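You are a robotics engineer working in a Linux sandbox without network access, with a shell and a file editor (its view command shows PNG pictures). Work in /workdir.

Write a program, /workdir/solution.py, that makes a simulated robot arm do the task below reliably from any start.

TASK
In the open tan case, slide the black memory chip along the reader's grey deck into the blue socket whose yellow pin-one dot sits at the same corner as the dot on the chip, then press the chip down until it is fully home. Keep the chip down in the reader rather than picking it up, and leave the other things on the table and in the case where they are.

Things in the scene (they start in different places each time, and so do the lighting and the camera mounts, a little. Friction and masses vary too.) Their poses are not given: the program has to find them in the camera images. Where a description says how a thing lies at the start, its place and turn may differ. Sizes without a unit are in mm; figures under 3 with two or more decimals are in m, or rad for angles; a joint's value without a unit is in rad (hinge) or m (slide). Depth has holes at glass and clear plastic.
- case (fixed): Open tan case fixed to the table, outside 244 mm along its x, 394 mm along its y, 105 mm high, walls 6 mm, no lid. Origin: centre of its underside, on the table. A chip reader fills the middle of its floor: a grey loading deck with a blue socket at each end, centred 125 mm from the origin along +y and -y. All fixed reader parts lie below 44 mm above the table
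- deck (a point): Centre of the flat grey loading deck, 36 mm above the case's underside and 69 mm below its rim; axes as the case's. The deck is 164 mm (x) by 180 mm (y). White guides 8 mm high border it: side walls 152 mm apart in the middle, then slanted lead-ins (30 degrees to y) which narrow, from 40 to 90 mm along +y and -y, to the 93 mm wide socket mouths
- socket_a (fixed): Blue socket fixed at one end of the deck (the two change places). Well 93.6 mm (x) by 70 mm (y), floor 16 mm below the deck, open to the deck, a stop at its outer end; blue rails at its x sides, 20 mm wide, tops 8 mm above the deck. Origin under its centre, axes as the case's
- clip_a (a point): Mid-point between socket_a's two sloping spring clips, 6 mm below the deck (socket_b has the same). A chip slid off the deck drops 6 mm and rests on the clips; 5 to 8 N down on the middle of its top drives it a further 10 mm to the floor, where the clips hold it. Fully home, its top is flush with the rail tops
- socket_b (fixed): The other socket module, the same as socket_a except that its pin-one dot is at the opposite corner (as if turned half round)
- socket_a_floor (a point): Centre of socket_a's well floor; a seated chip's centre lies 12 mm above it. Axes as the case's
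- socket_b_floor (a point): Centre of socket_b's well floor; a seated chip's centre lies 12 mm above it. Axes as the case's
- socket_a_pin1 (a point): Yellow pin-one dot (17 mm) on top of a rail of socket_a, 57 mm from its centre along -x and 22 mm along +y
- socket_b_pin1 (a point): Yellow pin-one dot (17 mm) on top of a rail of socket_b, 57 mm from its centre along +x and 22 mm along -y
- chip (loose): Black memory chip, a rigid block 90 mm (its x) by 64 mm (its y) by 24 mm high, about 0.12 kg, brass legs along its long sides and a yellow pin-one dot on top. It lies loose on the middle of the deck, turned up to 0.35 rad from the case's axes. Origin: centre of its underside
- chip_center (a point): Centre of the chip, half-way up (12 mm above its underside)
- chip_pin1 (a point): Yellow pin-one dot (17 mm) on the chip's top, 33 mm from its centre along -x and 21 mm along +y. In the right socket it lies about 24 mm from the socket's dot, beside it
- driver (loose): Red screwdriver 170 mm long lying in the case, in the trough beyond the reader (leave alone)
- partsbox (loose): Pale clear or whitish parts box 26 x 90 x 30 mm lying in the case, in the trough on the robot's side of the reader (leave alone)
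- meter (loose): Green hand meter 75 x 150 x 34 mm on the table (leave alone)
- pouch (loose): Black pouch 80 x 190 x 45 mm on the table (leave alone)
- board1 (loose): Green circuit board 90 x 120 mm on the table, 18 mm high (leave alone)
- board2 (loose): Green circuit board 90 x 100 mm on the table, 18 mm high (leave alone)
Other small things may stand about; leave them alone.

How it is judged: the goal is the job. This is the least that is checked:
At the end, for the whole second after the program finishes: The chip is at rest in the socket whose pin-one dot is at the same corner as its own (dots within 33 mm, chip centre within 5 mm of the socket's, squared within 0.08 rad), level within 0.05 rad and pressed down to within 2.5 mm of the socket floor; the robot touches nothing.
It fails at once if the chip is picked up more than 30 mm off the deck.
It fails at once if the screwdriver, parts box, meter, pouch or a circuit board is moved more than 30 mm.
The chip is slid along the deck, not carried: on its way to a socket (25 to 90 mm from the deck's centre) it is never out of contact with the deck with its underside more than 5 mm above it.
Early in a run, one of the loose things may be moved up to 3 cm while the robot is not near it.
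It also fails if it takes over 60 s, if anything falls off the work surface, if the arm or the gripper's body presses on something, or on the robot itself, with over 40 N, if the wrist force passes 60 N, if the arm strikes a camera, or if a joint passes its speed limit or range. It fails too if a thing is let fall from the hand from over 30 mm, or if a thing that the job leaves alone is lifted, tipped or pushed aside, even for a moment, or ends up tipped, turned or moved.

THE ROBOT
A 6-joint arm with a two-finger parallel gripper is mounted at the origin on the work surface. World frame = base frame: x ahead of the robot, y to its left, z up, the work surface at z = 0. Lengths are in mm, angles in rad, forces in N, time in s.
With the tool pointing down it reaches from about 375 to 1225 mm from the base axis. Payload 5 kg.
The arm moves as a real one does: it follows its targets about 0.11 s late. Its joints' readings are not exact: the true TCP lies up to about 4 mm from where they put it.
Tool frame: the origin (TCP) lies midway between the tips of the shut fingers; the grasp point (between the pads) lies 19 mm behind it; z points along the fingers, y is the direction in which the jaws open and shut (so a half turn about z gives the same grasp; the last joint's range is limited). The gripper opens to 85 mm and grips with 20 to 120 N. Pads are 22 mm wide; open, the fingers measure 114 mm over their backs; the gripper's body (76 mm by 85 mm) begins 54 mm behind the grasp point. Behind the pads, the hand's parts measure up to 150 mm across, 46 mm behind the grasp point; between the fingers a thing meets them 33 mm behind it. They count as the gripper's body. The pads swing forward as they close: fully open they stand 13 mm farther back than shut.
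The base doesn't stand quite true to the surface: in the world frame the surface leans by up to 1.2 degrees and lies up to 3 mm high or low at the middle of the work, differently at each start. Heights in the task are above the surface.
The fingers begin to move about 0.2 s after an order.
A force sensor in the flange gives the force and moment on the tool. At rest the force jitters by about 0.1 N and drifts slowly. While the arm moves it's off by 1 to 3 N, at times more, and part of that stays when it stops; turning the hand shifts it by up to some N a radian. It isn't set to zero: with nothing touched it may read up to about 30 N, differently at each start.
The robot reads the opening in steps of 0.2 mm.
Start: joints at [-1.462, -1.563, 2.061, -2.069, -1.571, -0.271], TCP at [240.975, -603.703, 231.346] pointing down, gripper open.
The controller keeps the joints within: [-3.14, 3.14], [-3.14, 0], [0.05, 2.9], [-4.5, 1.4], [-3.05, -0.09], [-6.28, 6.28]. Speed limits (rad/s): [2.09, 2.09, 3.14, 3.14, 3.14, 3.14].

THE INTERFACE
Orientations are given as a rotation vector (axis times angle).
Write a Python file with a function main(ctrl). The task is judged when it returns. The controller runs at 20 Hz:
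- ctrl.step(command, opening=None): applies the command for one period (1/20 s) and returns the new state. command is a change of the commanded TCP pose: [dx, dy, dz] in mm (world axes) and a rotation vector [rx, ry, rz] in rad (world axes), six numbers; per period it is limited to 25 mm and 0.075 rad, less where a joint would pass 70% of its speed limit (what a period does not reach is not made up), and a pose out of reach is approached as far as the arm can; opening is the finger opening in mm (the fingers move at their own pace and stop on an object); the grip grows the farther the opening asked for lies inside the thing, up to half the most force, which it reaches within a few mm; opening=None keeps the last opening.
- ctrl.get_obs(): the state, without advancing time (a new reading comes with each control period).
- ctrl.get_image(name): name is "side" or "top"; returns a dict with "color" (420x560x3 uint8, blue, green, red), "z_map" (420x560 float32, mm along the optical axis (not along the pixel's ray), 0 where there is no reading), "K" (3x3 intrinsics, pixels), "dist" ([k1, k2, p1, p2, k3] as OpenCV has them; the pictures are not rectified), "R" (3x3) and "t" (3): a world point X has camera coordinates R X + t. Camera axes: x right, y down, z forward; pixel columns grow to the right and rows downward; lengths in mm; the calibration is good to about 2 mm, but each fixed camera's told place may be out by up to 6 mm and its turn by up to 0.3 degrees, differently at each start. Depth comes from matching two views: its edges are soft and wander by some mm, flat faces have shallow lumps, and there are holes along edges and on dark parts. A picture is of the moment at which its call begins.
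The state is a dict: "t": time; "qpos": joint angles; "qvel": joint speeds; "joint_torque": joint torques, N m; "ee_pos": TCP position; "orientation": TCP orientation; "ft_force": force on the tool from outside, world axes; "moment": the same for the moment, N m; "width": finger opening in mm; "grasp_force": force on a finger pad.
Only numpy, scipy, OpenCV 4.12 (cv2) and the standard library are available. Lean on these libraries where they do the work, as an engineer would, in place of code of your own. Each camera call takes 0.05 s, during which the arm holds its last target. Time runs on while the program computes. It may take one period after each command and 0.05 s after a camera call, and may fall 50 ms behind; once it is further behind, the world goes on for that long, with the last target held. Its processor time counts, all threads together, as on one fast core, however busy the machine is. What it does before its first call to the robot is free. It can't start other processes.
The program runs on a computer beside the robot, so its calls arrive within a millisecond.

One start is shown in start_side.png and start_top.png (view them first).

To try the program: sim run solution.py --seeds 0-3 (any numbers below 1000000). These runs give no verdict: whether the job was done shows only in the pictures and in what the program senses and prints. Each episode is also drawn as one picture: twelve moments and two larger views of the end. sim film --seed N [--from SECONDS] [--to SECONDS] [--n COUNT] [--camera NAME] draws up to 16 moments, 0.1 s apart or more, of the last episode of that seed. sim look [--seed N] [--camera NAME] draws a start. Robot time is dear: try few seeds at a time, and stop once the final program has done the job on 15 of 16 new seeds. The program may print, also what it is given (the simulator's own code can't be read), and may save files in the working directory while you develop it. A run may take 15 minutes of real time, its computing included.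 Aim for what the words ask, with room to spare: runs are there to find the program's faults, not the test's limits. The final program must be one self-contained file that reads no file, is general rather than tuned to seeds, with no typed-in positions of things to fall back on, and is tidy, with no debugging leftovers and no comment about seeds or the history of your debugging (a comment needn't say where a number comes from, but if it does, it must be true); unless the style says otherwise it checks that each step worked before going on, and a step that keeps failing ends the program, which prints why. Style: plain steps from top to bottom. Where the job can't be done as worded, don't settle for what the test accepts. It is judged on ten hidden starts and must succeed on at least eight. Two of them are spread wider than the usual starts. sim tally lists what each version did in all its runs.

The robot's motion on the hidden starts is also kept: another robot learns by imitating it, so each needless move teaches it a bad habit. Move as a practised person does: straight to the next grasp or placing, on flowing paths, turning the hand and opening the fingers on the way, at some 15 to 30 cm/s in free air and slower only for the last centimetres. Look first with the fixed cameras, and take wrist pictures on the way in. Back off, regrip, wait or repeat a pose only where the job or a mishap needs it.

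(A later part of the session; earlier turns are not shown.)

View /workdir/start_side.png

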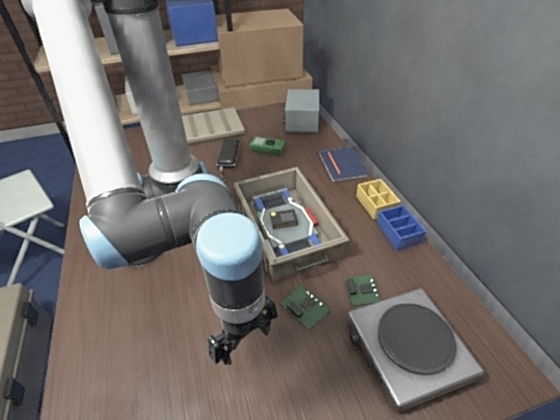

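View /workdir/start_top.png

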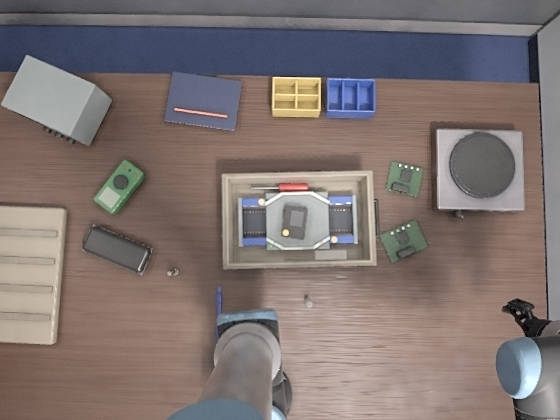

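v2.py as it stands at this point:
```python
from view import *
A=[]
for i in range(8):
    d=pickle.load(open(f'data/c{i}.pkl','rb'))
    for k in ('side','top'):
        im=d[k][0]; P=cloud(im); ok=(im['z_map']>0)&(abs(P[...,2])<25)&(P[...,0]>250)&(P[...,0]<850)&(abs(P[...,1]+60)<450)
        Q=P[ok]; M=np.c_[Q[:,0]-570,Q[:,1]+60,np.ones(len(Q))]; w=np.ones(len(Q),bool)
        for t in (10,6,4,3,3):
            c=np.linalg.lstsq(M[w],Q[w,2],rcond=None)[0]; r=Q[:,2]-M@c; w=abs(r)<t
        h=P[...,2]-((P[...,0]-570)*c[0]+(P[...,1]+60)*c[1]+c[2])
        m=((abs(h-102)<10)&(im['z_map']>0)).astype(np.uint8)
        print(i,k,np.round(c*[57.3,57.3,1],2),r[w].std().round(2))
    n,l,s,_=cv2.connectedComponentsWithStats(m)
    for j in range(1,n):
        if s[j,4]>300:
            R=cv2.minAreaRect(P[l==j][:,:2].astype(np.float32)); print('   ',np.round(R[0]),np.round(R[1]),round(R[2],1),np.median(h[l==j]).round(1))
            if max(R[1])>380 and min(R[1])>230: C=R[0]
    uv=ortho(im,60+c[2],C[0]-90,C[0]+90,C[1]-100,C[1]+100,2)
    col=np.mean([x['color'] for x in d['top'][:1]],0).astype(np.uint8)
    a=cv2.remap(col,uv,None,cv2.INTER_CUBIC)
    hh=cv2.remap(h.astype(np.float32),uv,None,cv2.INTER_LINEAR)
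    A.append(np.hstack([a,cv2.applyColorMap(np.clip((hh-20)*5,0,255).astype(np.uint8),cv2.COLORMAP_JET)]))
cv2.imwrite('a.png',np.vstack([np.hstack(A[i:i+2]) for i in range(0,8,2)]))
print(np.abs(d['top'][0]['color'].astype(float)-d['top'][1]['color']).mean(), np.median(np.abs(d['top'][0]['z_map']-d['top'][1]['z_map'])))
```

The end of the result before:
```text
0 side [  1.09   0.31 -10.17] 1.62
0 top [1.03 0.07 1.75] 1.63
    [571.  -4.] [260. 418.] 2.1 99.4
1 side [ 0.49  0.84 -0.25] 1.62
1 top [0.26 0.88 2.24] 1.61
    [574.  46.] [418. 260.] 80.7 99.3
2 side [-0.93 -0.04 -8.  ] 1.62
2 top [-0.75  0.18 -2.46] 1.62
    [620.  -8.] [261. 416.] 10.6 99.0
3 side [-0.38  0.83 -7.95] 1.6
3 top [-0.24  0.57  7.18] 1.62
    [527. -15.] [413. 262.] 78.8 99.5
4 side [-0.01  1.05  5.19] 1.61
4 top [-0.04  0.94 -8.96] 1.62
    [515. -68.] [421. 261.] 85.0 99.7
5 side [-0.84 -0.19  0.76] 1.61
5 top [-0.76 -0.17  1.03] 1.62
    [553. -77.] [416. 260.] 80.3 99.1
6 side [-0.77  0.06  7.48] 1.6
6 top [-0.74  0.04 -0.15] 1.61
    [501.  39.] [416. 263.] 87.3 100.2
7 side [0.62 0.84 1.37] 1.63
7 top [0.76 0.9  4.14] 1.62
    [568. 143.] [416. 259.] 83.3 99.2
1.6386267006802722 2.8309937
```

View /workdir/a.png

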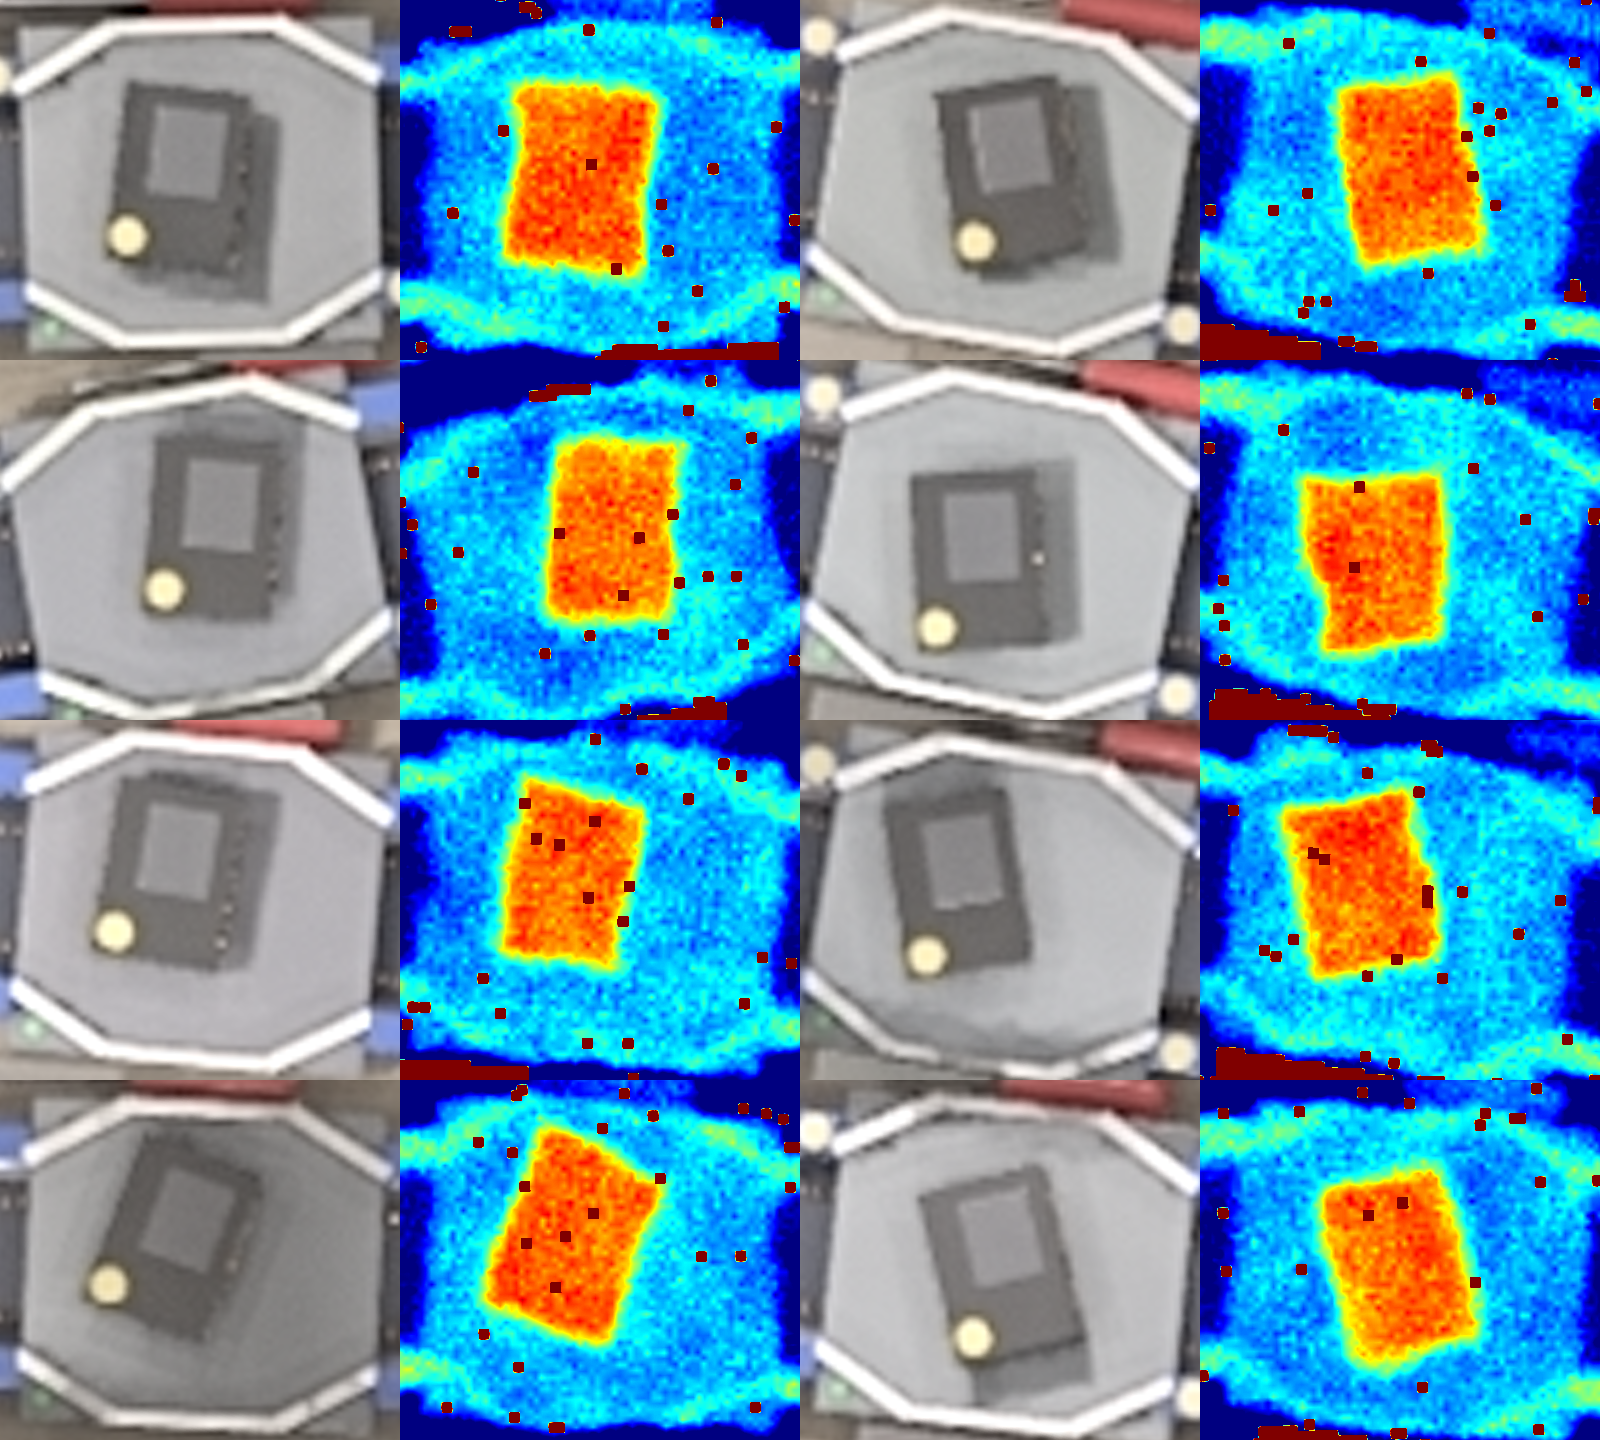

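```bash
cd /workdir; cat > perc.py <<'E'
import cv2
import numpy as np
from scipy.spatial.transform import Rotation

CASE_SIZE = (244.0, 394.0)
RIM_Z, DECK_Z, RAIL_Z = 105.0, 36.0, 44.0
CHIP_X, CHIP_Y, CHIP_H = 90.0, 64.0, 24.0
CHIP_DOT = np.array([-33.0, 21.0])
LABEL = (-10.0, 34.0, -18.0, 18.0)
DOT_R = 8.5
SOCKET_Y = 125.0
SOCKET_DOT = np.array([-57.0, 22.0])
GUIDE = np.array([[49.1, -91.5], [79, -40.8], [79, 40.8], [49.1, 91.5]])

class Failure(Exception): pass

def rot2(a):
    return np.array([[np.cos(a), -np.sin(a)], [np.sin(a), np.cos(a)]])

class Frame:
    def __init__(self, origin, axes):
        self.origin, self.axes = origin, axes
    def to_world(self, p):
        return np.asarray(p) @ self.axes.T + self.origin
    def to_local(self, p):
        return (p - self.origin) @ self.axes
    def moved(self, x, y, yaw):
        return Frame(self.to_world([x, y, 0]), self.axes @ Rotation.from_rotvec([0, 0, yaw]).as_matrix())

def point_cloud(img, stride=2):
    v, u = np.mgrid[0:img["z_map"].shape[0]:stride, 0:img["z_map"].shape[1]:stride]
    depth = img["z_map"][v, u].ravel()
    pixels = np.stack([u, v], -1).reshape(-1, 1, 2).astype(np.float32)
    rays = cv2.undistortPoints(pixels, img["K"], np.asarray(img["dist"])).reshape(-1, 2)
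    points = np.c_[rays, np.ones(len(rays))] * depth[:, None]
    return (points[depth > 0] - img["t"]) @ img["R"]

def fit_table(points):
    points = points[np.abs(points[:, 2]) < 35]
    terms = np.c_[points[:, :2], np.ones(len(points))]
    keep = np.ones(len(points), bool)
    for band in (15, 10, 6, 4, 3, 3, 3):
        plane = np.linalg.lstsq(terms[keep], points[keep, 2], rcond=None)[0]
        keep = np.abs(points[:, 2] - terms @ plane) < band
    up = np.array([-plane[0], -plane[1], 1.0])
    tilt = Rotation.align_vectors([up], [[0, 0, 1]])[0]
    return Frame(np.array([0, 0, plane[2]]), tilt.as_matrix())

def grid(half_x, half_y, cell=1.0):
    return np.stack(np.meshgrid(np.arange(-half_x, half_x + cell / 2, cell), np.arange(-half_y, half_y + cell / 2, cell)), -1)

def plan_view(img, frame, z, half_x, half_y):
    xy = grid(half_x, half_y)
    cam = frame.to_world(np.dstack([xy, np.full(xy.shape[:2], z)])) @ img["R"].T + img["t"]
    ...
E
cat > perc.py <<'E'
import cv2
import numpy as np
from scipy.spatial.transform import Rotation

CASE_HALF = np.array([122.0, 197.0])
RIM_Z, DECK_Z, RAIL_Z = 105.0, 36.0, 44.0
CHIP_HALF = np.array([45.0, 32.0])
CHIP_H = 24.0
CHIP_DOT = np.array([-33.0, 21.0])
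LABEL_CENTRE, LABEL_HALF = np.array([12.0, 0.0]), np.array([22.0, 18.0])
DOT_RADIUS = 8.5
SOCKET_Y = 125.0
SOCKET_DOT = np.array([-57.0, 22.0])
GUIDE = np.array([[49.1, -91.5], [79.0, -40.8], [79.0, 40.8], [49.1, 91.5]])


class Failure(Exception):
    """A step that did not work."""


def turn2(angle):
    return np.array([[np.cos(angle), -np.sin(angle)], [np.sin(angle), np.cos(angle)]])


class Frame:
    """A frame lying on the table: its origin and axes in the world."""

    def __init__(self, origin, axes):
        self.origin, self.axes = origin, axes

    def to_world(self, p):
        return np.asarray(p) @ self.axes.T + self.origin

    def to_local(self, p):
        return (p - self.origin) @ self.axes

    def moved(self, x, y, yaw):
        turn = Rotation.from_rotvec([0, 0, yaw]).as_matrix()
        return Frame(self.to_world([x, y, 0]), self.axes @ turn)


def grid(half_x, half_y, cell=1.0):
    """The x, y of each pixel of a plan view centred on the origin."""
    xs, ys = (np.arange(-h, h + cell / 2, cell) for h in (half_x, half_y))
    return np.stack(np.meshgrid(xs, ys), -1)


def in_box(xy, half):
    return (np.abs(xy) <= half).all(-1)


def in_dot(xy, centre):
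    return np.linalg.norm(xy - centre, axis=-1) <= DOT_RADIUS


def point_cloud(img):
    v, u = np.nonzero(img["z_map"][::2, ::2])
    pixels = 2 * np.c_[u, v].astype(np.float32)
    rays = cv2.undistortPoints(pixels[:, None], img["K"], np.asarray(img["dist"]))[:, 0]
    points = np.c_[rays, np.ones(len(rays))] * img["z_map"][2 * v, 2 * u, None]
    return (points - img["t"]) @ img["R"]


def plan_view(img, frame, z, half_x, half_y):
    """The colours on the plane at height z in a frame, at 1 mm per pixel."""
    corners = np.array([[-1, -1], [1, -1], [1, 1], [-1, 1]]) * [half_x, half_y]
    to_camera = img["R"] @ np.c_[frame.axes[:, :2], frame.to_world([-half_x, -half_y, z])]
    to_camera[:, 2] += img["t"]
    maps = cv2.initUndistortRectifyMap(img["K"], np.asarray(img["dist"]), np.linalg.inv(to_camera),
                                       np.eye(3), (2 * half_x + 1, 2 * half_y + 1), cv2.CV_32FC1)
    return cv2.remap(img["color"], *maps, cv2.INTER_CUBIC).astype(np.float32)


def fit_table(points):
    points = points[np.abs(points[:, 2]) < 35]
    terms = np.c_[points[:, :2], np.ones(len(points))]
    keep = np.ones(len(points), bool)
    for band in (15, 10, 6, 4, 3, 3, 3):
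        plane = np.linalg.lstsq(terms[keep], points[keep, 2], rcond=None)[0]
        keep = np.abs(points[:, 2] - terms @ plane) < band
    tilt = Rotation.align_vectors([[-plane[0], -plane[1], 1.0]], [[0, 0, 1.0]])[0]
    return Frame(np.array([0, 0, plane[2]]), tilt.as_matrix())


def find_case(points, table):
    """The case's rough frame, from the rectangle that its rim makes in the depth."""
    cell = 8.0
    p = table.to_local(points)
    rim = p[np.abs(p[:, 2] - RIM_Z + 5) < 20, :2]
    ...
E
echo
```

```bash
cd /workdir; python3 - <<'E'
s=open('perc.py').read()
s=s[:s.index('def point_cloud')]
s+='''def point_cloud(img):
    """The world point of every second pixel that has a depth reading."""
    v, u = 2 * np.array(np.nonzero(img["z_map"][::2, ::2]))
    pixels = np.c_[u, v].astype(np.float32)[:, None]
    rays = cv2.undistortPoints(pixels, img["K"], np.asarray(img["dist"]))[:, 0]
    points = np.c_[rays, np.ones(len(rays))] * img["z_map"][v, u, None]
    return (points - img["t"]) @ img["R"]


def plan_view(img, frame, z, half_x, half_y):
    """The colours on the plane at height z in a frame, at 1 mm per pixel."""
    to_camera = img["R"] @ np.c_[frame.axes[:, :2], frame.to_world([-half_x, -half_y, z])]
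    to_camera[:, 2] += img["t"]
    maps = cv2.initUndistortRectifyMap(img["K"], np.asarray(img["dist"]), np.linalg.inv(to_camera),
                                       np.eye(3), (2 * half_x + 1, 2 * half_y + 1), cv2.CV_32FC1)
    return cv2.remap(img["color"], *maps, cv2.INTER_CUBIC).astype(np.float32)


def centre_of(picture):
    return (np.array(picture.shape[1::-1]) - 1) / 2


def search(view, template, yaws):
    """Best (x, y, yaw) of a template in a view, in pixels from its centre, and the score."""
    best = (None, -1.0)
    for yaw in yaws:
        warp = cv2.getRotationMatrix2D(centre_of(template), -np.degrees(yaw), 1)
        turned = cv2.warpAffine(template, warp, template.shape[::-1], borderMode=cv2.BORDER_REPLICATE)
        scores = cv2.matchTemplate(view, turned, cv2.TM_CCOEFF_NORMED)
        _, score, _, at = cv2.minMaxLoc(scores)
        if score > best[1]:
            best = (np.r_[at - centre_of(scores), yaw], score)
    return best


def refine(view, template, pose):
    """Sub-pixel (x, y, yaw) of a template near a pose in a view, and the correlation."""
    turn = turn2(pose[2])
    warp = np.c_[turn, centre_of(view) + pose[:2] - turn @ centre_of(template)].astype(np.float32)
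    try:
        score, warp = cv2.findTransformECC(template, view, warp, cv2.MOTION_EUCLIDEAN,
                                           (cv2.TERM_CRITERIA_COUNT | cv2.TERM_CRITERIA_EPS, 30, 1e-5), None, 5)
    except cv2.error:
        return pose, 0.0
    xy = warp @ np.r_[centre_of(template), 1] - centre_of(view)
    return np.r_[xy, np.arctan2(warp[1, 0], warp[0, 0])], score


def soften(picture, sigma):
    return cv2.GaussianBlur(picture.astype(np.float32), (0, 0), sigma)


def fit_table(points):
    """A frame in the plane of the work surface."""
    points = points[np.abs(points[:, 2]) < 35]
    terms = np.c_[points[:, :2], np.ones(len(points))]
    keep = np.ones(len(points), bool)
    for band in (15, 10, 6, 4, 3, 3, 3):
        plane = np.linalg.lstsq(terms[keep], points[keep, 2], rcond=None)[0]
        keep = np.abs(points[:, 2] - terms @ plane) < band
    tilt = Rotation.align_vectors([[-plane[0], -plane[1], 1.0]], [[0, 0, 1.0]])[0]
    return Frame(np.array([0, 0, plane[2]]), tilt.as_matrix())


def find_case(points, table):
    """The case's rough frame, from the rectangle that its rim makes in the depth."""
    cell, span = 8.0, 1300.0
    p = table.to_local(points)
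    rim = p[np.abs(p[:, 2] - RIM_Z) < 25]
    edges = np.arange(-span, span + 1, cell)
    view = np.histogram2d(rim[:, 1], rim[:, 0], (edges, edges))[0] > 0
    xy = grid(256, 256, cell)
    outline = in_box(xy, CASE_HALF + 8) & ~in_box(xy, CASE_HALF - 12)
    pose, score = search(soften(view, 1), soften(outline, 1), np.radians(np.arange(-90, 90, 4)))
    print('case',score)
    return table.moved(*(pose[:2] * cell), pose[2])


def align_guides(img, frame):
    """The frame moved onto the white guides seen near it, and how well they match."""
    guides = np.zeros((201, 201), np.uint8)
    for side in (1, -1):
        line = np.round((GUIDE * [side, 1] + 100) * 16).astype(np.int32)
        cv2.polylines(guides, [line], False, 255, 5, cv2.LINE_AA, 4)
    guides = soften(guides, 1.5)
    white = plan_view(img, frame, RAIL_Z - 1, 125, 125).min(-1)
    white = cv2.morphologyEx(white, cv2.MORPH_TOPHAT, cv2.getStructuringElement(cv2.MORPH_ELLIPSE, (13, 13)))
    pose, _ = search(white, guides, np.radians([-4, -2, 0, 2, 4]))
    pose, score = refine(white, guides, pose)
    return frame.moved(*pose), score


def socket_dots(img, frame):
    """For the socket at each end (+1, -1) the sign of its dot's corner, as a multiple of SOCKET_DOT."""
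    view = plan_view(img, frame, RAIL_Z, 70, 160)
    yellow = soften(view[..., 2] - view[..., 0], 3)
    out = {}
    for end in (1, -1):
        v = []
        for corner in (1, -1):
            x, y = (corner * SOCKET_DOT + [70, 160 + end * SOCKET_Y]).astype(int)
            v.append(yellow[y, x])
        out[end] = np.round(v)
    return out


def chip_template(half_x, half_y):
    xy = grid(half_x, half_y)
    shade = np.where(in_box(xy, CHIP_HALF), 0.0, 0.3)
    shade[in_box(xy - LABEL_CENTRE, LABEL_HALF)] = 0.3
    shade[in_dot(xy, CHIP_DOT)] = 1.0
    return soften(shade, 1.5)


def find_chip(img, frame):
    view = np.log(plan_view(img, frame, DECK_Z + CHIP_H, 110, 120)[..., 2].clip(1))
    rough = chip_template(48, 36)
    pose, s0 = search(view[::2, ::2], rough[::2, ::2], np.arange(-0.7, 0.71, 0.1))
    pose, score = refine(view, chip_template(42, 29), pose * [2, 2, 1])
    return pose, score, s0
'''
open('perc.py','w').write(s)
E
cat > t1.py <<'E'
from perc import *
import pickle,time
cv2.setNumThreads(1)
np.set_printoptions(precision=3,suppress=True)
avg=[];G=[]
for i in range(8):
    d=pickle.load(open(f'data/c{i}.pkl','rb')); im=d['top'][0]
    t=time.time(); P=cloud=point_cloud(im); T=fit_table(P); t1=time.time(); F0=find_case(P,T); t2=time.time(); F,s=align_guides(im,F0); t3=time.time()
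    c=find_chip(im,F); t4=time.time()
    print(i,F.origin,F.origin-F0.origin,s,socket_dots(im,F),c,np.diff([t,t1,t2,t3,t4]))
    print('    rep',[ (align_guides(x,F0)[0].origin-F.origin, find_chip(x,F)[0]-c[0]) for x in d['top'][1:]])
    sd=d['side'][0]; Ts=fit_table(point_cloud(sd)); loc=Ts.to_local(F.origin); yaw=np.arctan2(F.axes[1,0],F.axes[0,0])
    Fs,ss=align_guides(sd,Ts.moved(loc[0],loc[1],yaw)); cs=find_chip(sd,Fs)
    print('    side',Fs.origin-F.origin,np.arctan2(Fs.axes[1,0],Fs.axes[0,0])-yaw,ss,cs[0]-c[0],cs[1:])
    avg.append(plan_view(im,F.moved(*c[0]),60,60,50)); G.append(plan_view(im,F,44,110,180))
a=cv2.resize(np.mean(avg,0),None,fx=6,fy=6,interpolation=cv2.INTER_NEAREST)
for h,cc in ((CHIP_HALF,0),(LABEL_HALF,LABEL_CENTRE)):
    cv2.rectangle(a,tuple(((cc-h+[60.5,50.5])*6).astype(int)),tuple(((cc+h+[60.5,50.5])*6).astype(int)),(0,0,255))
cv2.circle(a,tuple(((CHIP_DOT+[60.5,50.5])*6).astype(int)),51,(0,0,255))
g=cv2.resize(np.mean(G,0),None,fx=3,fy=3)
for sx in (1,-1):
    cv2.polylines(g,[((GUIDE*[sx,1]+[110.5,180.5])*3).astype(np.int32)],False,(0,0,255))
    for e in(1,-1): cv2.circle(g,tuple(((sx*SOCKET_DOT+[110.5,180.5+e*125])*3).astype(int)),25,(0,0,255))
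o=np.zeros((g.shape[0],g.shape[1]+a.shape[1],3));o[:,:g.shape[1]]=g;o[:a.shape[0],g.shape[1]:]=a
cv2.imwrite('a.png',o.clip(0,255).astype(np.uint8))
E
OMP_NUM_THREADS=1 python3 t1.py
```

View /workdir/a.png

```text
case 1.0
0 [-122.162  222.637  -10.568] [-26.175  -9.364  -0.49 ] 0.10096040978108595 {1: array([35., 36.], dtype=float32), -1: array([0., 0.], dtype=float32)} (array([-40.518,  66.286,  -0.114]), 0.39659049504758487, 0.3043176233768463) [0.112 0.427 0.521 0.035]
    rep [(array([ 1.018, -0.74 ,  0.017]), array([0.033, 0.119, 0.003])), (array([ 1.058, -0.812,  0.018]), array([-5.357,  3.653, -0.001]))]
    side [  1.761  13.4   -14.358] -9.169032590150561e-05 0.0 [ 3.751 13.143  0.374] (0.6958304538830027, 0.4775935113430023)
case 1.0
1 [ 239.025 -918.901  -12.273] [-25.001  24.998   0.285] 0.0 {1: array([0., 0.], dtype=float32), -1: array([0., 0.], dtype=float32)} (array([-62. , -84. ,  -0.7]), 0.0, 0.0) [0.079 0.427 0.127 0.021]
    rep [(array([0., 0., 0.]), array([0., 0., 0.])), (array([0., 0., 0.]), array([0., 0., 0.]))]
    side [-23.18   26.712  -2.09 ] -0.06977596554500032 0.0 [0. 0. 0.] (0.0, 0.0)
case 1.0
2 [ 902.388 -488.412  -10.091] [-9.472 15.558  0.213] 0.06177930933517965 {1: array([-35., -35.], dtype=float32), -1: array([23., 25.], dtype=float32)} (array([-34. ,  84. ,  -0.7]), 0.0, 0.2607404887676239) [0.058 0.386 0.379 0.039]
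    rep [(array([0.448, 2.745, 0.002]), array([0., 0., 0.])), (array([-28.468, -11.281,   0.431]), array([   8. , -168. ,    1.3]))]
    side [  4.498 -26.023  -3.708] -0.07174093999224251 0.06561582610606394 [ 61.813 -12.792   0.209] (0.357038592256386, 0.3886328339576721)
case 1.0
3 [ 462.149 -933.874   -2.084] [-9.832 26.062  0.312] 0.24962597976639778 {1: array([0., 0.], dtype=float32), -1: array([0., 0.], dtype=float32)} (array([-52. ,  74. ,   0.7]), 0.0, 0.40308132767677307) [0.058 0.28  0.511 0.082]
    rep [(array([-7.673,  0.119,  0.026]), array([0., 0., 0.])), (array([ 6.706, -0.658, -0.029]), array([ 0., -2.,  0.]))]
    side [-24.349  25.928 -16.367] -0.06985157657814489 0.0 [ -10.  -158.    -1.4] (0.0, 0.0)
case 1.0
4 [ -55.447 -943.579  -24.052] [16.554 32.28   0.545] 0.2869725648877008 {1: array([0., 0.], dtype=float32), -1: array([0., 0.], dtype=float32)} (array([-61.136, -47.318,   0.043]), 0.7383109354099334, 0.5024830102920532) [0.064 0.335 0.452 0.024]
    rep [(array([-21.574,  14.475,   0.251]), array([-0.013,  0.002,  0.   ])), (array([-22.476,  15.361,   0.266]), array([0.025, 0.045, 0.001]))]
    side [-24.949  24.828  12.962] -0.069819192736291 0.0 [ -0.864 -36.682  -0.743] (0.0, 0.0)
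case 1.0
5 [ -87.124 -393.153   10.113] [-7.137 -1.156  0.095] 0.10567294803344077 {1: array([ 0., 28.], dtype=float32), -1: array([0., 0.], dtype=float32)} (array([35.452, 29.066, -0.755]), 0.39591273406095406, 0.241521954536438) [0.032 0.185 0.115 0.052]
    rep [(array([-9.029, 51.529, -0.013]), array([-7.304, 23.75 ,  0.004])), (array([-6.808, 29.792,  0.013]), array([ 22.866, -79.953,   0.008]))]
    side [-22.566  -8.959   1.473] 0.14580278539627195 0.053134609158644645 [-57.742 -53.686   0.986] (0.44478410408217256, 0.28427472710609436)
case 1.0
6 [  551.841 -1025.856    -0.406] [-24.11  -25.857   0.296] 0.0 {1: array([0., 0.], dtype=float32), -1: array([0., 0.], dtype=float32)} (array([-62. , -84. ,  -0.7]), 0.0, 0.0) [0.055 0.379 0.135 0.025]
    rep [(array([0., 0., 0.]), array([0., 0., 0.])), (array([0., 0., 0.]), array([0., 0., 0.]))]
    side [-25.782 -24.126   6.634] -0.06980820398101925 0.0 [0. 0. 0.] (0.0, 0.0)
case 1.0
7 [ 879.236 -362.422    3.241] [-24.729  -2.379  -0.34 ] 0.20502330743443803 {1: array([-49., -49.], dtype=float32), -1: array([46., 43.], dtype=float32)} (array([-23.052,  37.992,  -0.5  ]), 0.38363197393471765, 0.41204914450645447) [0.057 0.337 0.547 0.046]
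    rep [(array([-6.993,  1.979, -0.056]), array([-0.019, -0.053, -0.002])), (array([-1.851,  0.374, -0.017]), array([-0.04 ,  0.03 ,  0.001]))]
    side [-22.209 -24.386  -4.49 ] -0.05921374777012001 0.32396050110364893 [5.526 5.035 0.845] (0.46851214477576214, 0.3450533449649811)
```

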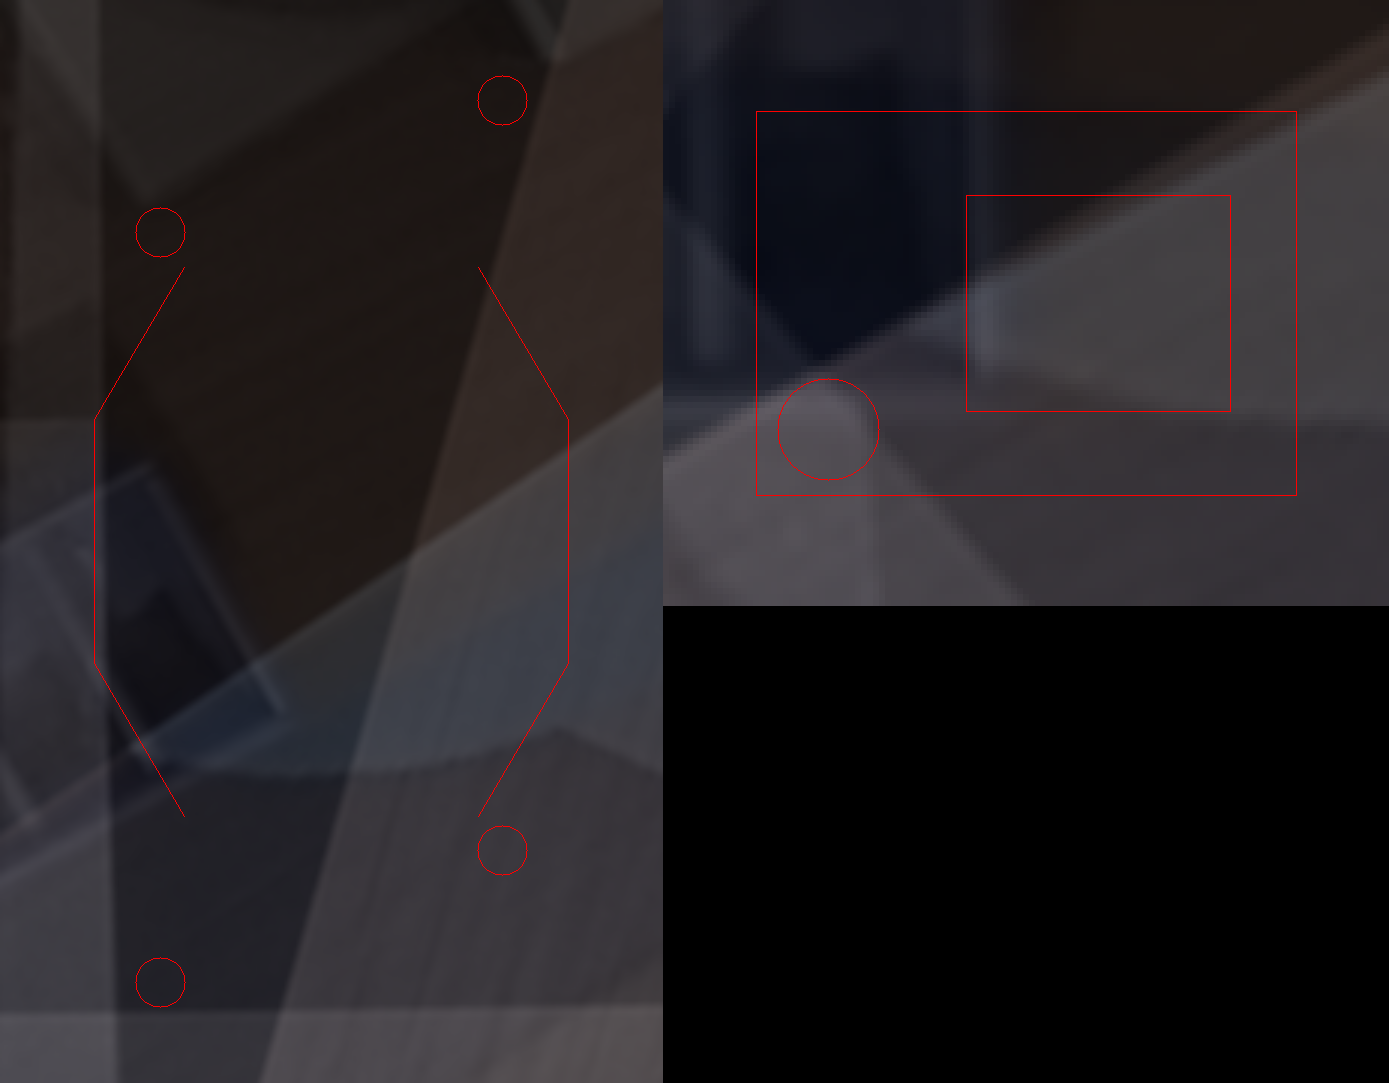

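```bash
cd /workdir; python3 - <<'E'
s=open('perc.py').read()
s=s.replace("def search(view, template, yaws):","def search(view, template, yaws, method=cv2.TM_CCOEFF_NORMED):").replace("turned, cv2.TM_CCOEFF_NORMED)","turned, method)")
s=s.replace("np.radians(np.arange(-90, 90, 4)))","np.radians(np.arange(-90, 90, 4)), cv2.TM_CCOEFF)").replace("    print('case',score)\n","")
s=s.replace("""    cell, span = 8.0, 1300.0
    p = table.to_local(points)
""","""    cell, span = 8.0, 640.0
    middle = np.median(table.to_local(points), axis=0)
    table = table.moved(middle[0], middle[1], 0)
    p = table.to_local(points)
""")
open('perc.py','w').write(s)
E
OMP_NUM_THREADS=1 python3 t1.py
```

View /workdir/a.png

```text
0 [572.974  -2.246   1.692] [0.665 4.066 0.018] 0.8742957062422586 {1: array([-66.,  37.], dtype=float32), -1: array([ 35., -73.], dtype=float32)} (array([ 1.024,  8.319, -0.196]), 0.9715837615218675, 0.8363006114959717) [0.05  0.078 0.259 0.035]
    rep [(array([-0.002, -0.016, -0.   ]), array([-0.044, -0.03 , -0.001])), (array([-0.004, -0.003, -0.   ]), array([-0.022, -0.012, -0.   ]))]
    side [  7.115  13.886 -12.75 ] -0.0005769071448444296 0.6667681598984465 [ 0.335 -2.016  0.02 ] (0.8616714970730819, 0.4629656970500946)
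1 [576.007  48.2     3.721] [ 0.013 -2.02  -0.031] 0.9314794410272578 {1: array([-56.,  39.], dtype=float32), -1: array([ 39., -74.], dtype=float32)} (array([ 4.206, -5.93 ,  0.28 ]), 0.9670313876661268, 0.8427188396453857) [0.049 0.077 0.151 0.018]
    rep [(array([ 0.001, -0.003, -0.   ]), array([ 0.007, -0.001,  0.   ])), (array([-0.001, -0.009, -0.   ]), array([-0.005, -0.004, -0.001]))]
    side [ 6.044  7.607 -2.637] 0.014214477619999472 0.3091749373490398 [-23.34  -25.734   0.414] (0.44576931618555954, 0.40933990478515625)
2 [617.588  -5.559  -3.643] [-2.244  4.971  0.055] 0.8971613572379905 {1: array([-92.,  36.], dtype=float32), -1: array([ 29., -89.], dtype=float32)} (array([  5.736, -11.388,  -0.312]), 0.9792286922817258, 0.9118552207946777) [0.065 0.08  0.18  0.034]
    rep [(array([-0.007,  0.01 ,  0.   ]), array([ 0.016, -0.007,  0.   ])), (array([-0.008,  0.011,  0.   ]), array([ 0.007, -0.039, -0.001]))]
    side [ 3.887 -4.598 -4.967] -0.00016944819248368437 0.7793390529390085 [ 0.433 -0.953  0.043] (0.9272330057001998, 0.6909315586090088)
3 [525.64  -13.873   7.622] [2.346 2.639 0.021] 0.8907546301230644 {1: array([-82.,  33.], dtype=float32), -1: array([ 33., -84.], dtype=float32)} (array([-10.845,   7.623,   0.208]), 0.9721871164535315, 0.8519467115402222) [0.065 0.085 0.245 0.039]
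    rep [(array([-0.001,  0.01 ,  0.   ]), array([-0.003,  0.054,  0.001])), (array([0.005, 0.01 , 0.   ]), array([0.007, 0.017, 0.   ]))]
    side [ -1.605   7.122 -14.693] 0.014401099271826368 0.48615663236923773 [-0.225 -0.69   0.038] (0.8958577171162546, 0.5953258872032166)
4 [515.084 -66.736  -9.277] [-2.014 -0.556 -0.009] 0.937093115630894 {1: array([ 26., -90.], dtype=float32), -1: array([-89.,  29.], dtype=float32)} (array([10.797, 14.963, -0.125]), 0.9806796226085213, 0.8410976529121399) [0.062 0.077 0.229 0.035]
    rep [(array([-0.003, -0.009, -0.   ]), array([0.017, 0.037, 0.001])), (array([-0.002, -0.014, -0.   ]), array([0.006, 0.009, 0.   ]))]
    side [-2.844 -1.58  14.023] 0.006789588676411953 0.6788674874488893 [ 0.013 -0.483  0.035] (0.8954941869470168, 0.5492949485778809)
5 [549.858 -75.681   1.131] [ 4.456  5.456 -0.071] 0.8566870887431343 {1: array([-63.,  35.], dtype=float32), -1: array([ 35., -60.], dtype=float32)} (array([ 7.402, 19.498,  0.297]), 0.955649532689996, 0.8459154367446899) [0.03  0.04  0.138 0.017]
    rep [(array([-0.009, -0.012,  0.   ]), array([ 0.01, -0.03,  0.  ])), (array([-0.,  0.,  0.]), array([-0.009, -0.041, -0.   ]))]
    side [-0.116 -3.57   0.452] 0.0033247603637509004 0.9059587509062988 [ 0.331 -1.869  0.004] (0.9466309134030407, 0.7667201161384583)
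6 [498.628  39.166   0.672] [ 2.663  0.463 -0.034] 0.893280755004044 {1: array([ 40., -66.], dtype=float32), -1: array([-53.,  39.], dtype=float32)} (array([10.395, 13.05 , -0.36 ]), 0.9668302760981746, 0.8819225430488586) [0.057 0.076 0.271 0.039]
    rep [(array([-0.004,  0.003,  0.   ]), array([ 0.004,  0.033, -0.   ])), (array([ 0.006,  0.01 , -0.   ]), array([-0.019,  0.022, -0.   ]))]
    side [1.54  2.122 8.108] -0.008550787077229893 0.8463693198090574 [ 0.378 -2.535  0.023] (0.9213823862722827, 0.6747565865516663)
7 [568.367 144.635   7.066] [-2.931 -3.548 -0.09 ] 0.8586769172768687 {1: array([-93.,  24.], dtype=float32), -1: array([ 29., -86.], dtype=float32)} (array([-0.784, -2.224,  0.303]), 0.9690457096451347, 0.8253177404403687) [0.071 0.081 0.237 0.036]
    rep [(array([0.006, 0.003, 0.   ]), array([ 0.006, -0.027,  0.   ])), (array([-0.002,  0.001, -0.   ]), array([ 0.001, -0.036, -0.   ]))]
    side [-2.256  8.331 -2.873] -0.001245881891313666 0.7683144966984018 [ 0.2   -3.162  0.026] (0.9085746757653596, 0.616923987865448)
```

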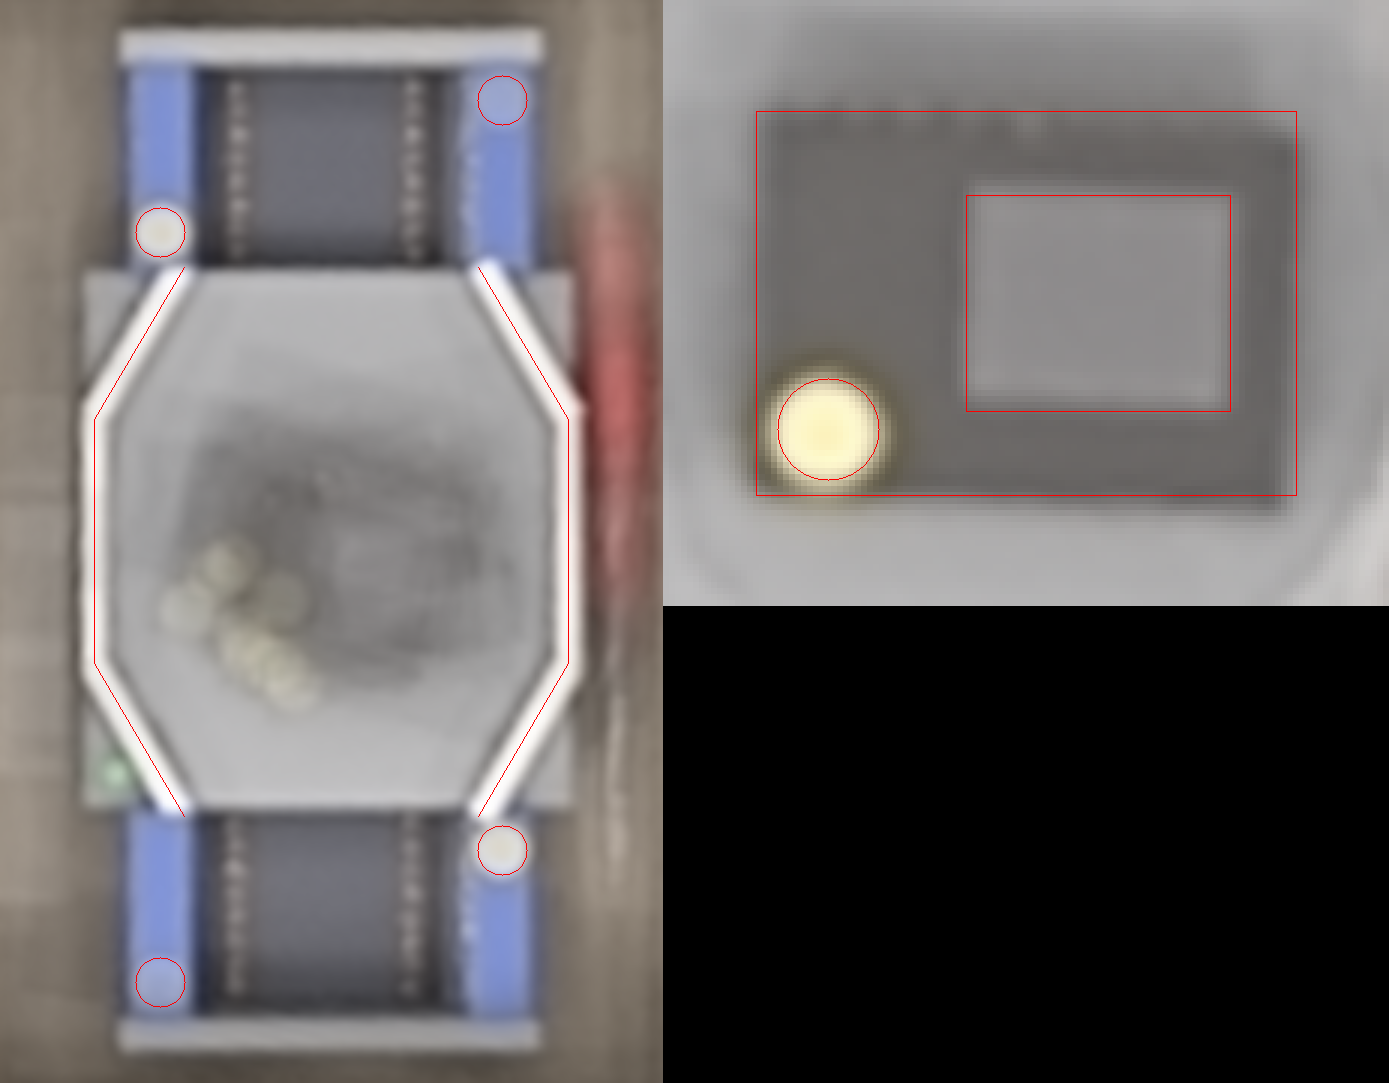

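```bash
cd /workdir; sed -i 's/np.array(\[12.0, 0.0\]), np.array(\[22.0, 18.0\])/np.array([11.0, -2.0]), np.array([22.0, 18.0])/; s/^GUIDE = .*/GUIDE = np.array([[50.0, -90.0], [79.0, -40.8], [79.0, 40.8], [50.0, 90.0]])/' perc.py; OMP_NUM_THREADS=1 python3 t1.py | grep -v rep | cut -c1-250
```

View /workdir/a.png

```text
0 [572.961  -2.243   1.692] [0.652 4.069 0.018] 0.8786609454008848 {1: array([-66.,  37.], dtype=float32), -1: array([ 35., -73.], dtype=float32)} (array([ 2.102,  9.468, -0.159]), 0.9739666734286434, 0.8186305165290833) [0.069 0.088 0.193 0.022]
    side [  7.131  13.973 -12.749] -0.0017491783573042596 0.6705732196312603 [-0.12  -2.463  0.004] (0.8593888464954744, 0.47150641679763794)
1 [575.997  48.207   3.721] [ 0.003 -2.013 -0.031] 0.9349947935211022 {1: array([-56.,  39.], dtype=float32), -1: array([ 39., -74.], dtype=float32)} (array([ 4.668, -4.426,  0.318]), 0.9693406526758064, 0.8342776894569397) [0.067 0.083 0.172 0.026]
    side [ 6.174  7.783 -2.634] 0.009851073666222065 0.30847514659757536 [-24.033 -25.687   0.398] (0.42432268837870263, 0.37459903955459595)
2 [617.581  -5.554  -3.643] [-2.25   4.976  0.055] 0.9017969147344639 {1: array([-92.,  36.], dtype=float32), -1: array([ 29., -89.], dtype=float32)} (array([  6.891, -10.381,  -0.275]), 0.9824251158235066, 0.9136216044425964) [0.06  0.083 0.157 0.02
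    side [ 3.906 -4.623 -4.967] -0.001970638364827415 0.779018680634746 [ 0.196 -1.241  0.032] (0.9266963182815414, 0.6811440587043762)
3 [525.637 -13.859   7.622] [2.343 2.653 0.021] 0.8957200817478561 {1: array([-82.,  33.], dtype=float32), -1: array([ 33., -84.], dtype=float32)} (array([-10.389,   8.921,   0.241]), 0.9787391248517131, 0.8528199791908264) [0.099 0.14  0.24  0.021]
    side [ -1.617   6.953 -14.696] 0.01335824517613321 0.4882750291831749 [-0.406 -1.12   0.018] (0.8914399957076315, 0.5695192813873291)
4 [515.078 -66.753  -9.277] [-2.021 -0.572 -0.009] 0.9400733724260426 {1: array([ 26., -90.], dtype=float32), -1: array([-89.,  29.], dtype=float32)} (array([11.712, 16.212, -0.089]), 0.9824935357609957, 0.8522351980209351) [0.037 0.061 0.171 0.02 ]
    side [-2.822 -1.648 14.022] 0.004402333826163063 0.6787275338446204 [-0.299 -0.968  0.022] (0.897298885362017, 0.5486552119255066)
5 [549.862 -75.647   1.13 ] [ 4.46   5.49  -0.071] 0.8598196414729432 {1: array([-63.,  35.], dtype=float32), -1: array([ 35., -60.], dtype=float32)} (array([ 7.676, 20.247,  0.315]), 0.970733513809257, 0.8599479794502258) [0.078 0.084 0.146 0.023]
    side [-0.131 -3.635  0.452] 0.0024126511504696524 0.9092185425530431 [ 0.426 -1.369  0.016] (0.9459337327810549, 0.7432674169540405)
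6 [498.626  39.197   0.672] [ 2.662  0.494 -0.034] 0.896604926822789 {1: array([ 40., -66.], dtype=float32), -1: array([-53.,  39.], dtype=float32)} (array([11.485, 13.871, -0.327]), 0.9703922750572421, 0.8983981013298035) [0.029 0.036 0.144 0.016]
    side [1.541 2.081 8.108] -0.009972691492813116 0.8498641881169821 [-0.141 -2.685  0.009] (0.918970486956598, 0.6752782464027405)
7 [568.354 144.627   7.066] [-2.945 -3.557 -0.09 ] 0.8619031342386345 {1: array([-93.,  24.], dtype=float32), -1: array([ 29., -86.], dtype=float32)} (array([-0.566, -1.046,  0.331]), 0.9716301806082893, 0.8216421008110046) [0.022 0.034 0.155 0.029]
    side [-2.242  8.3   -2.873] -0.002581158719752369 0.771900620288634 [ 0.166 -2.986  0.027] (0.902366931136535, 0.6038221120834351)
```

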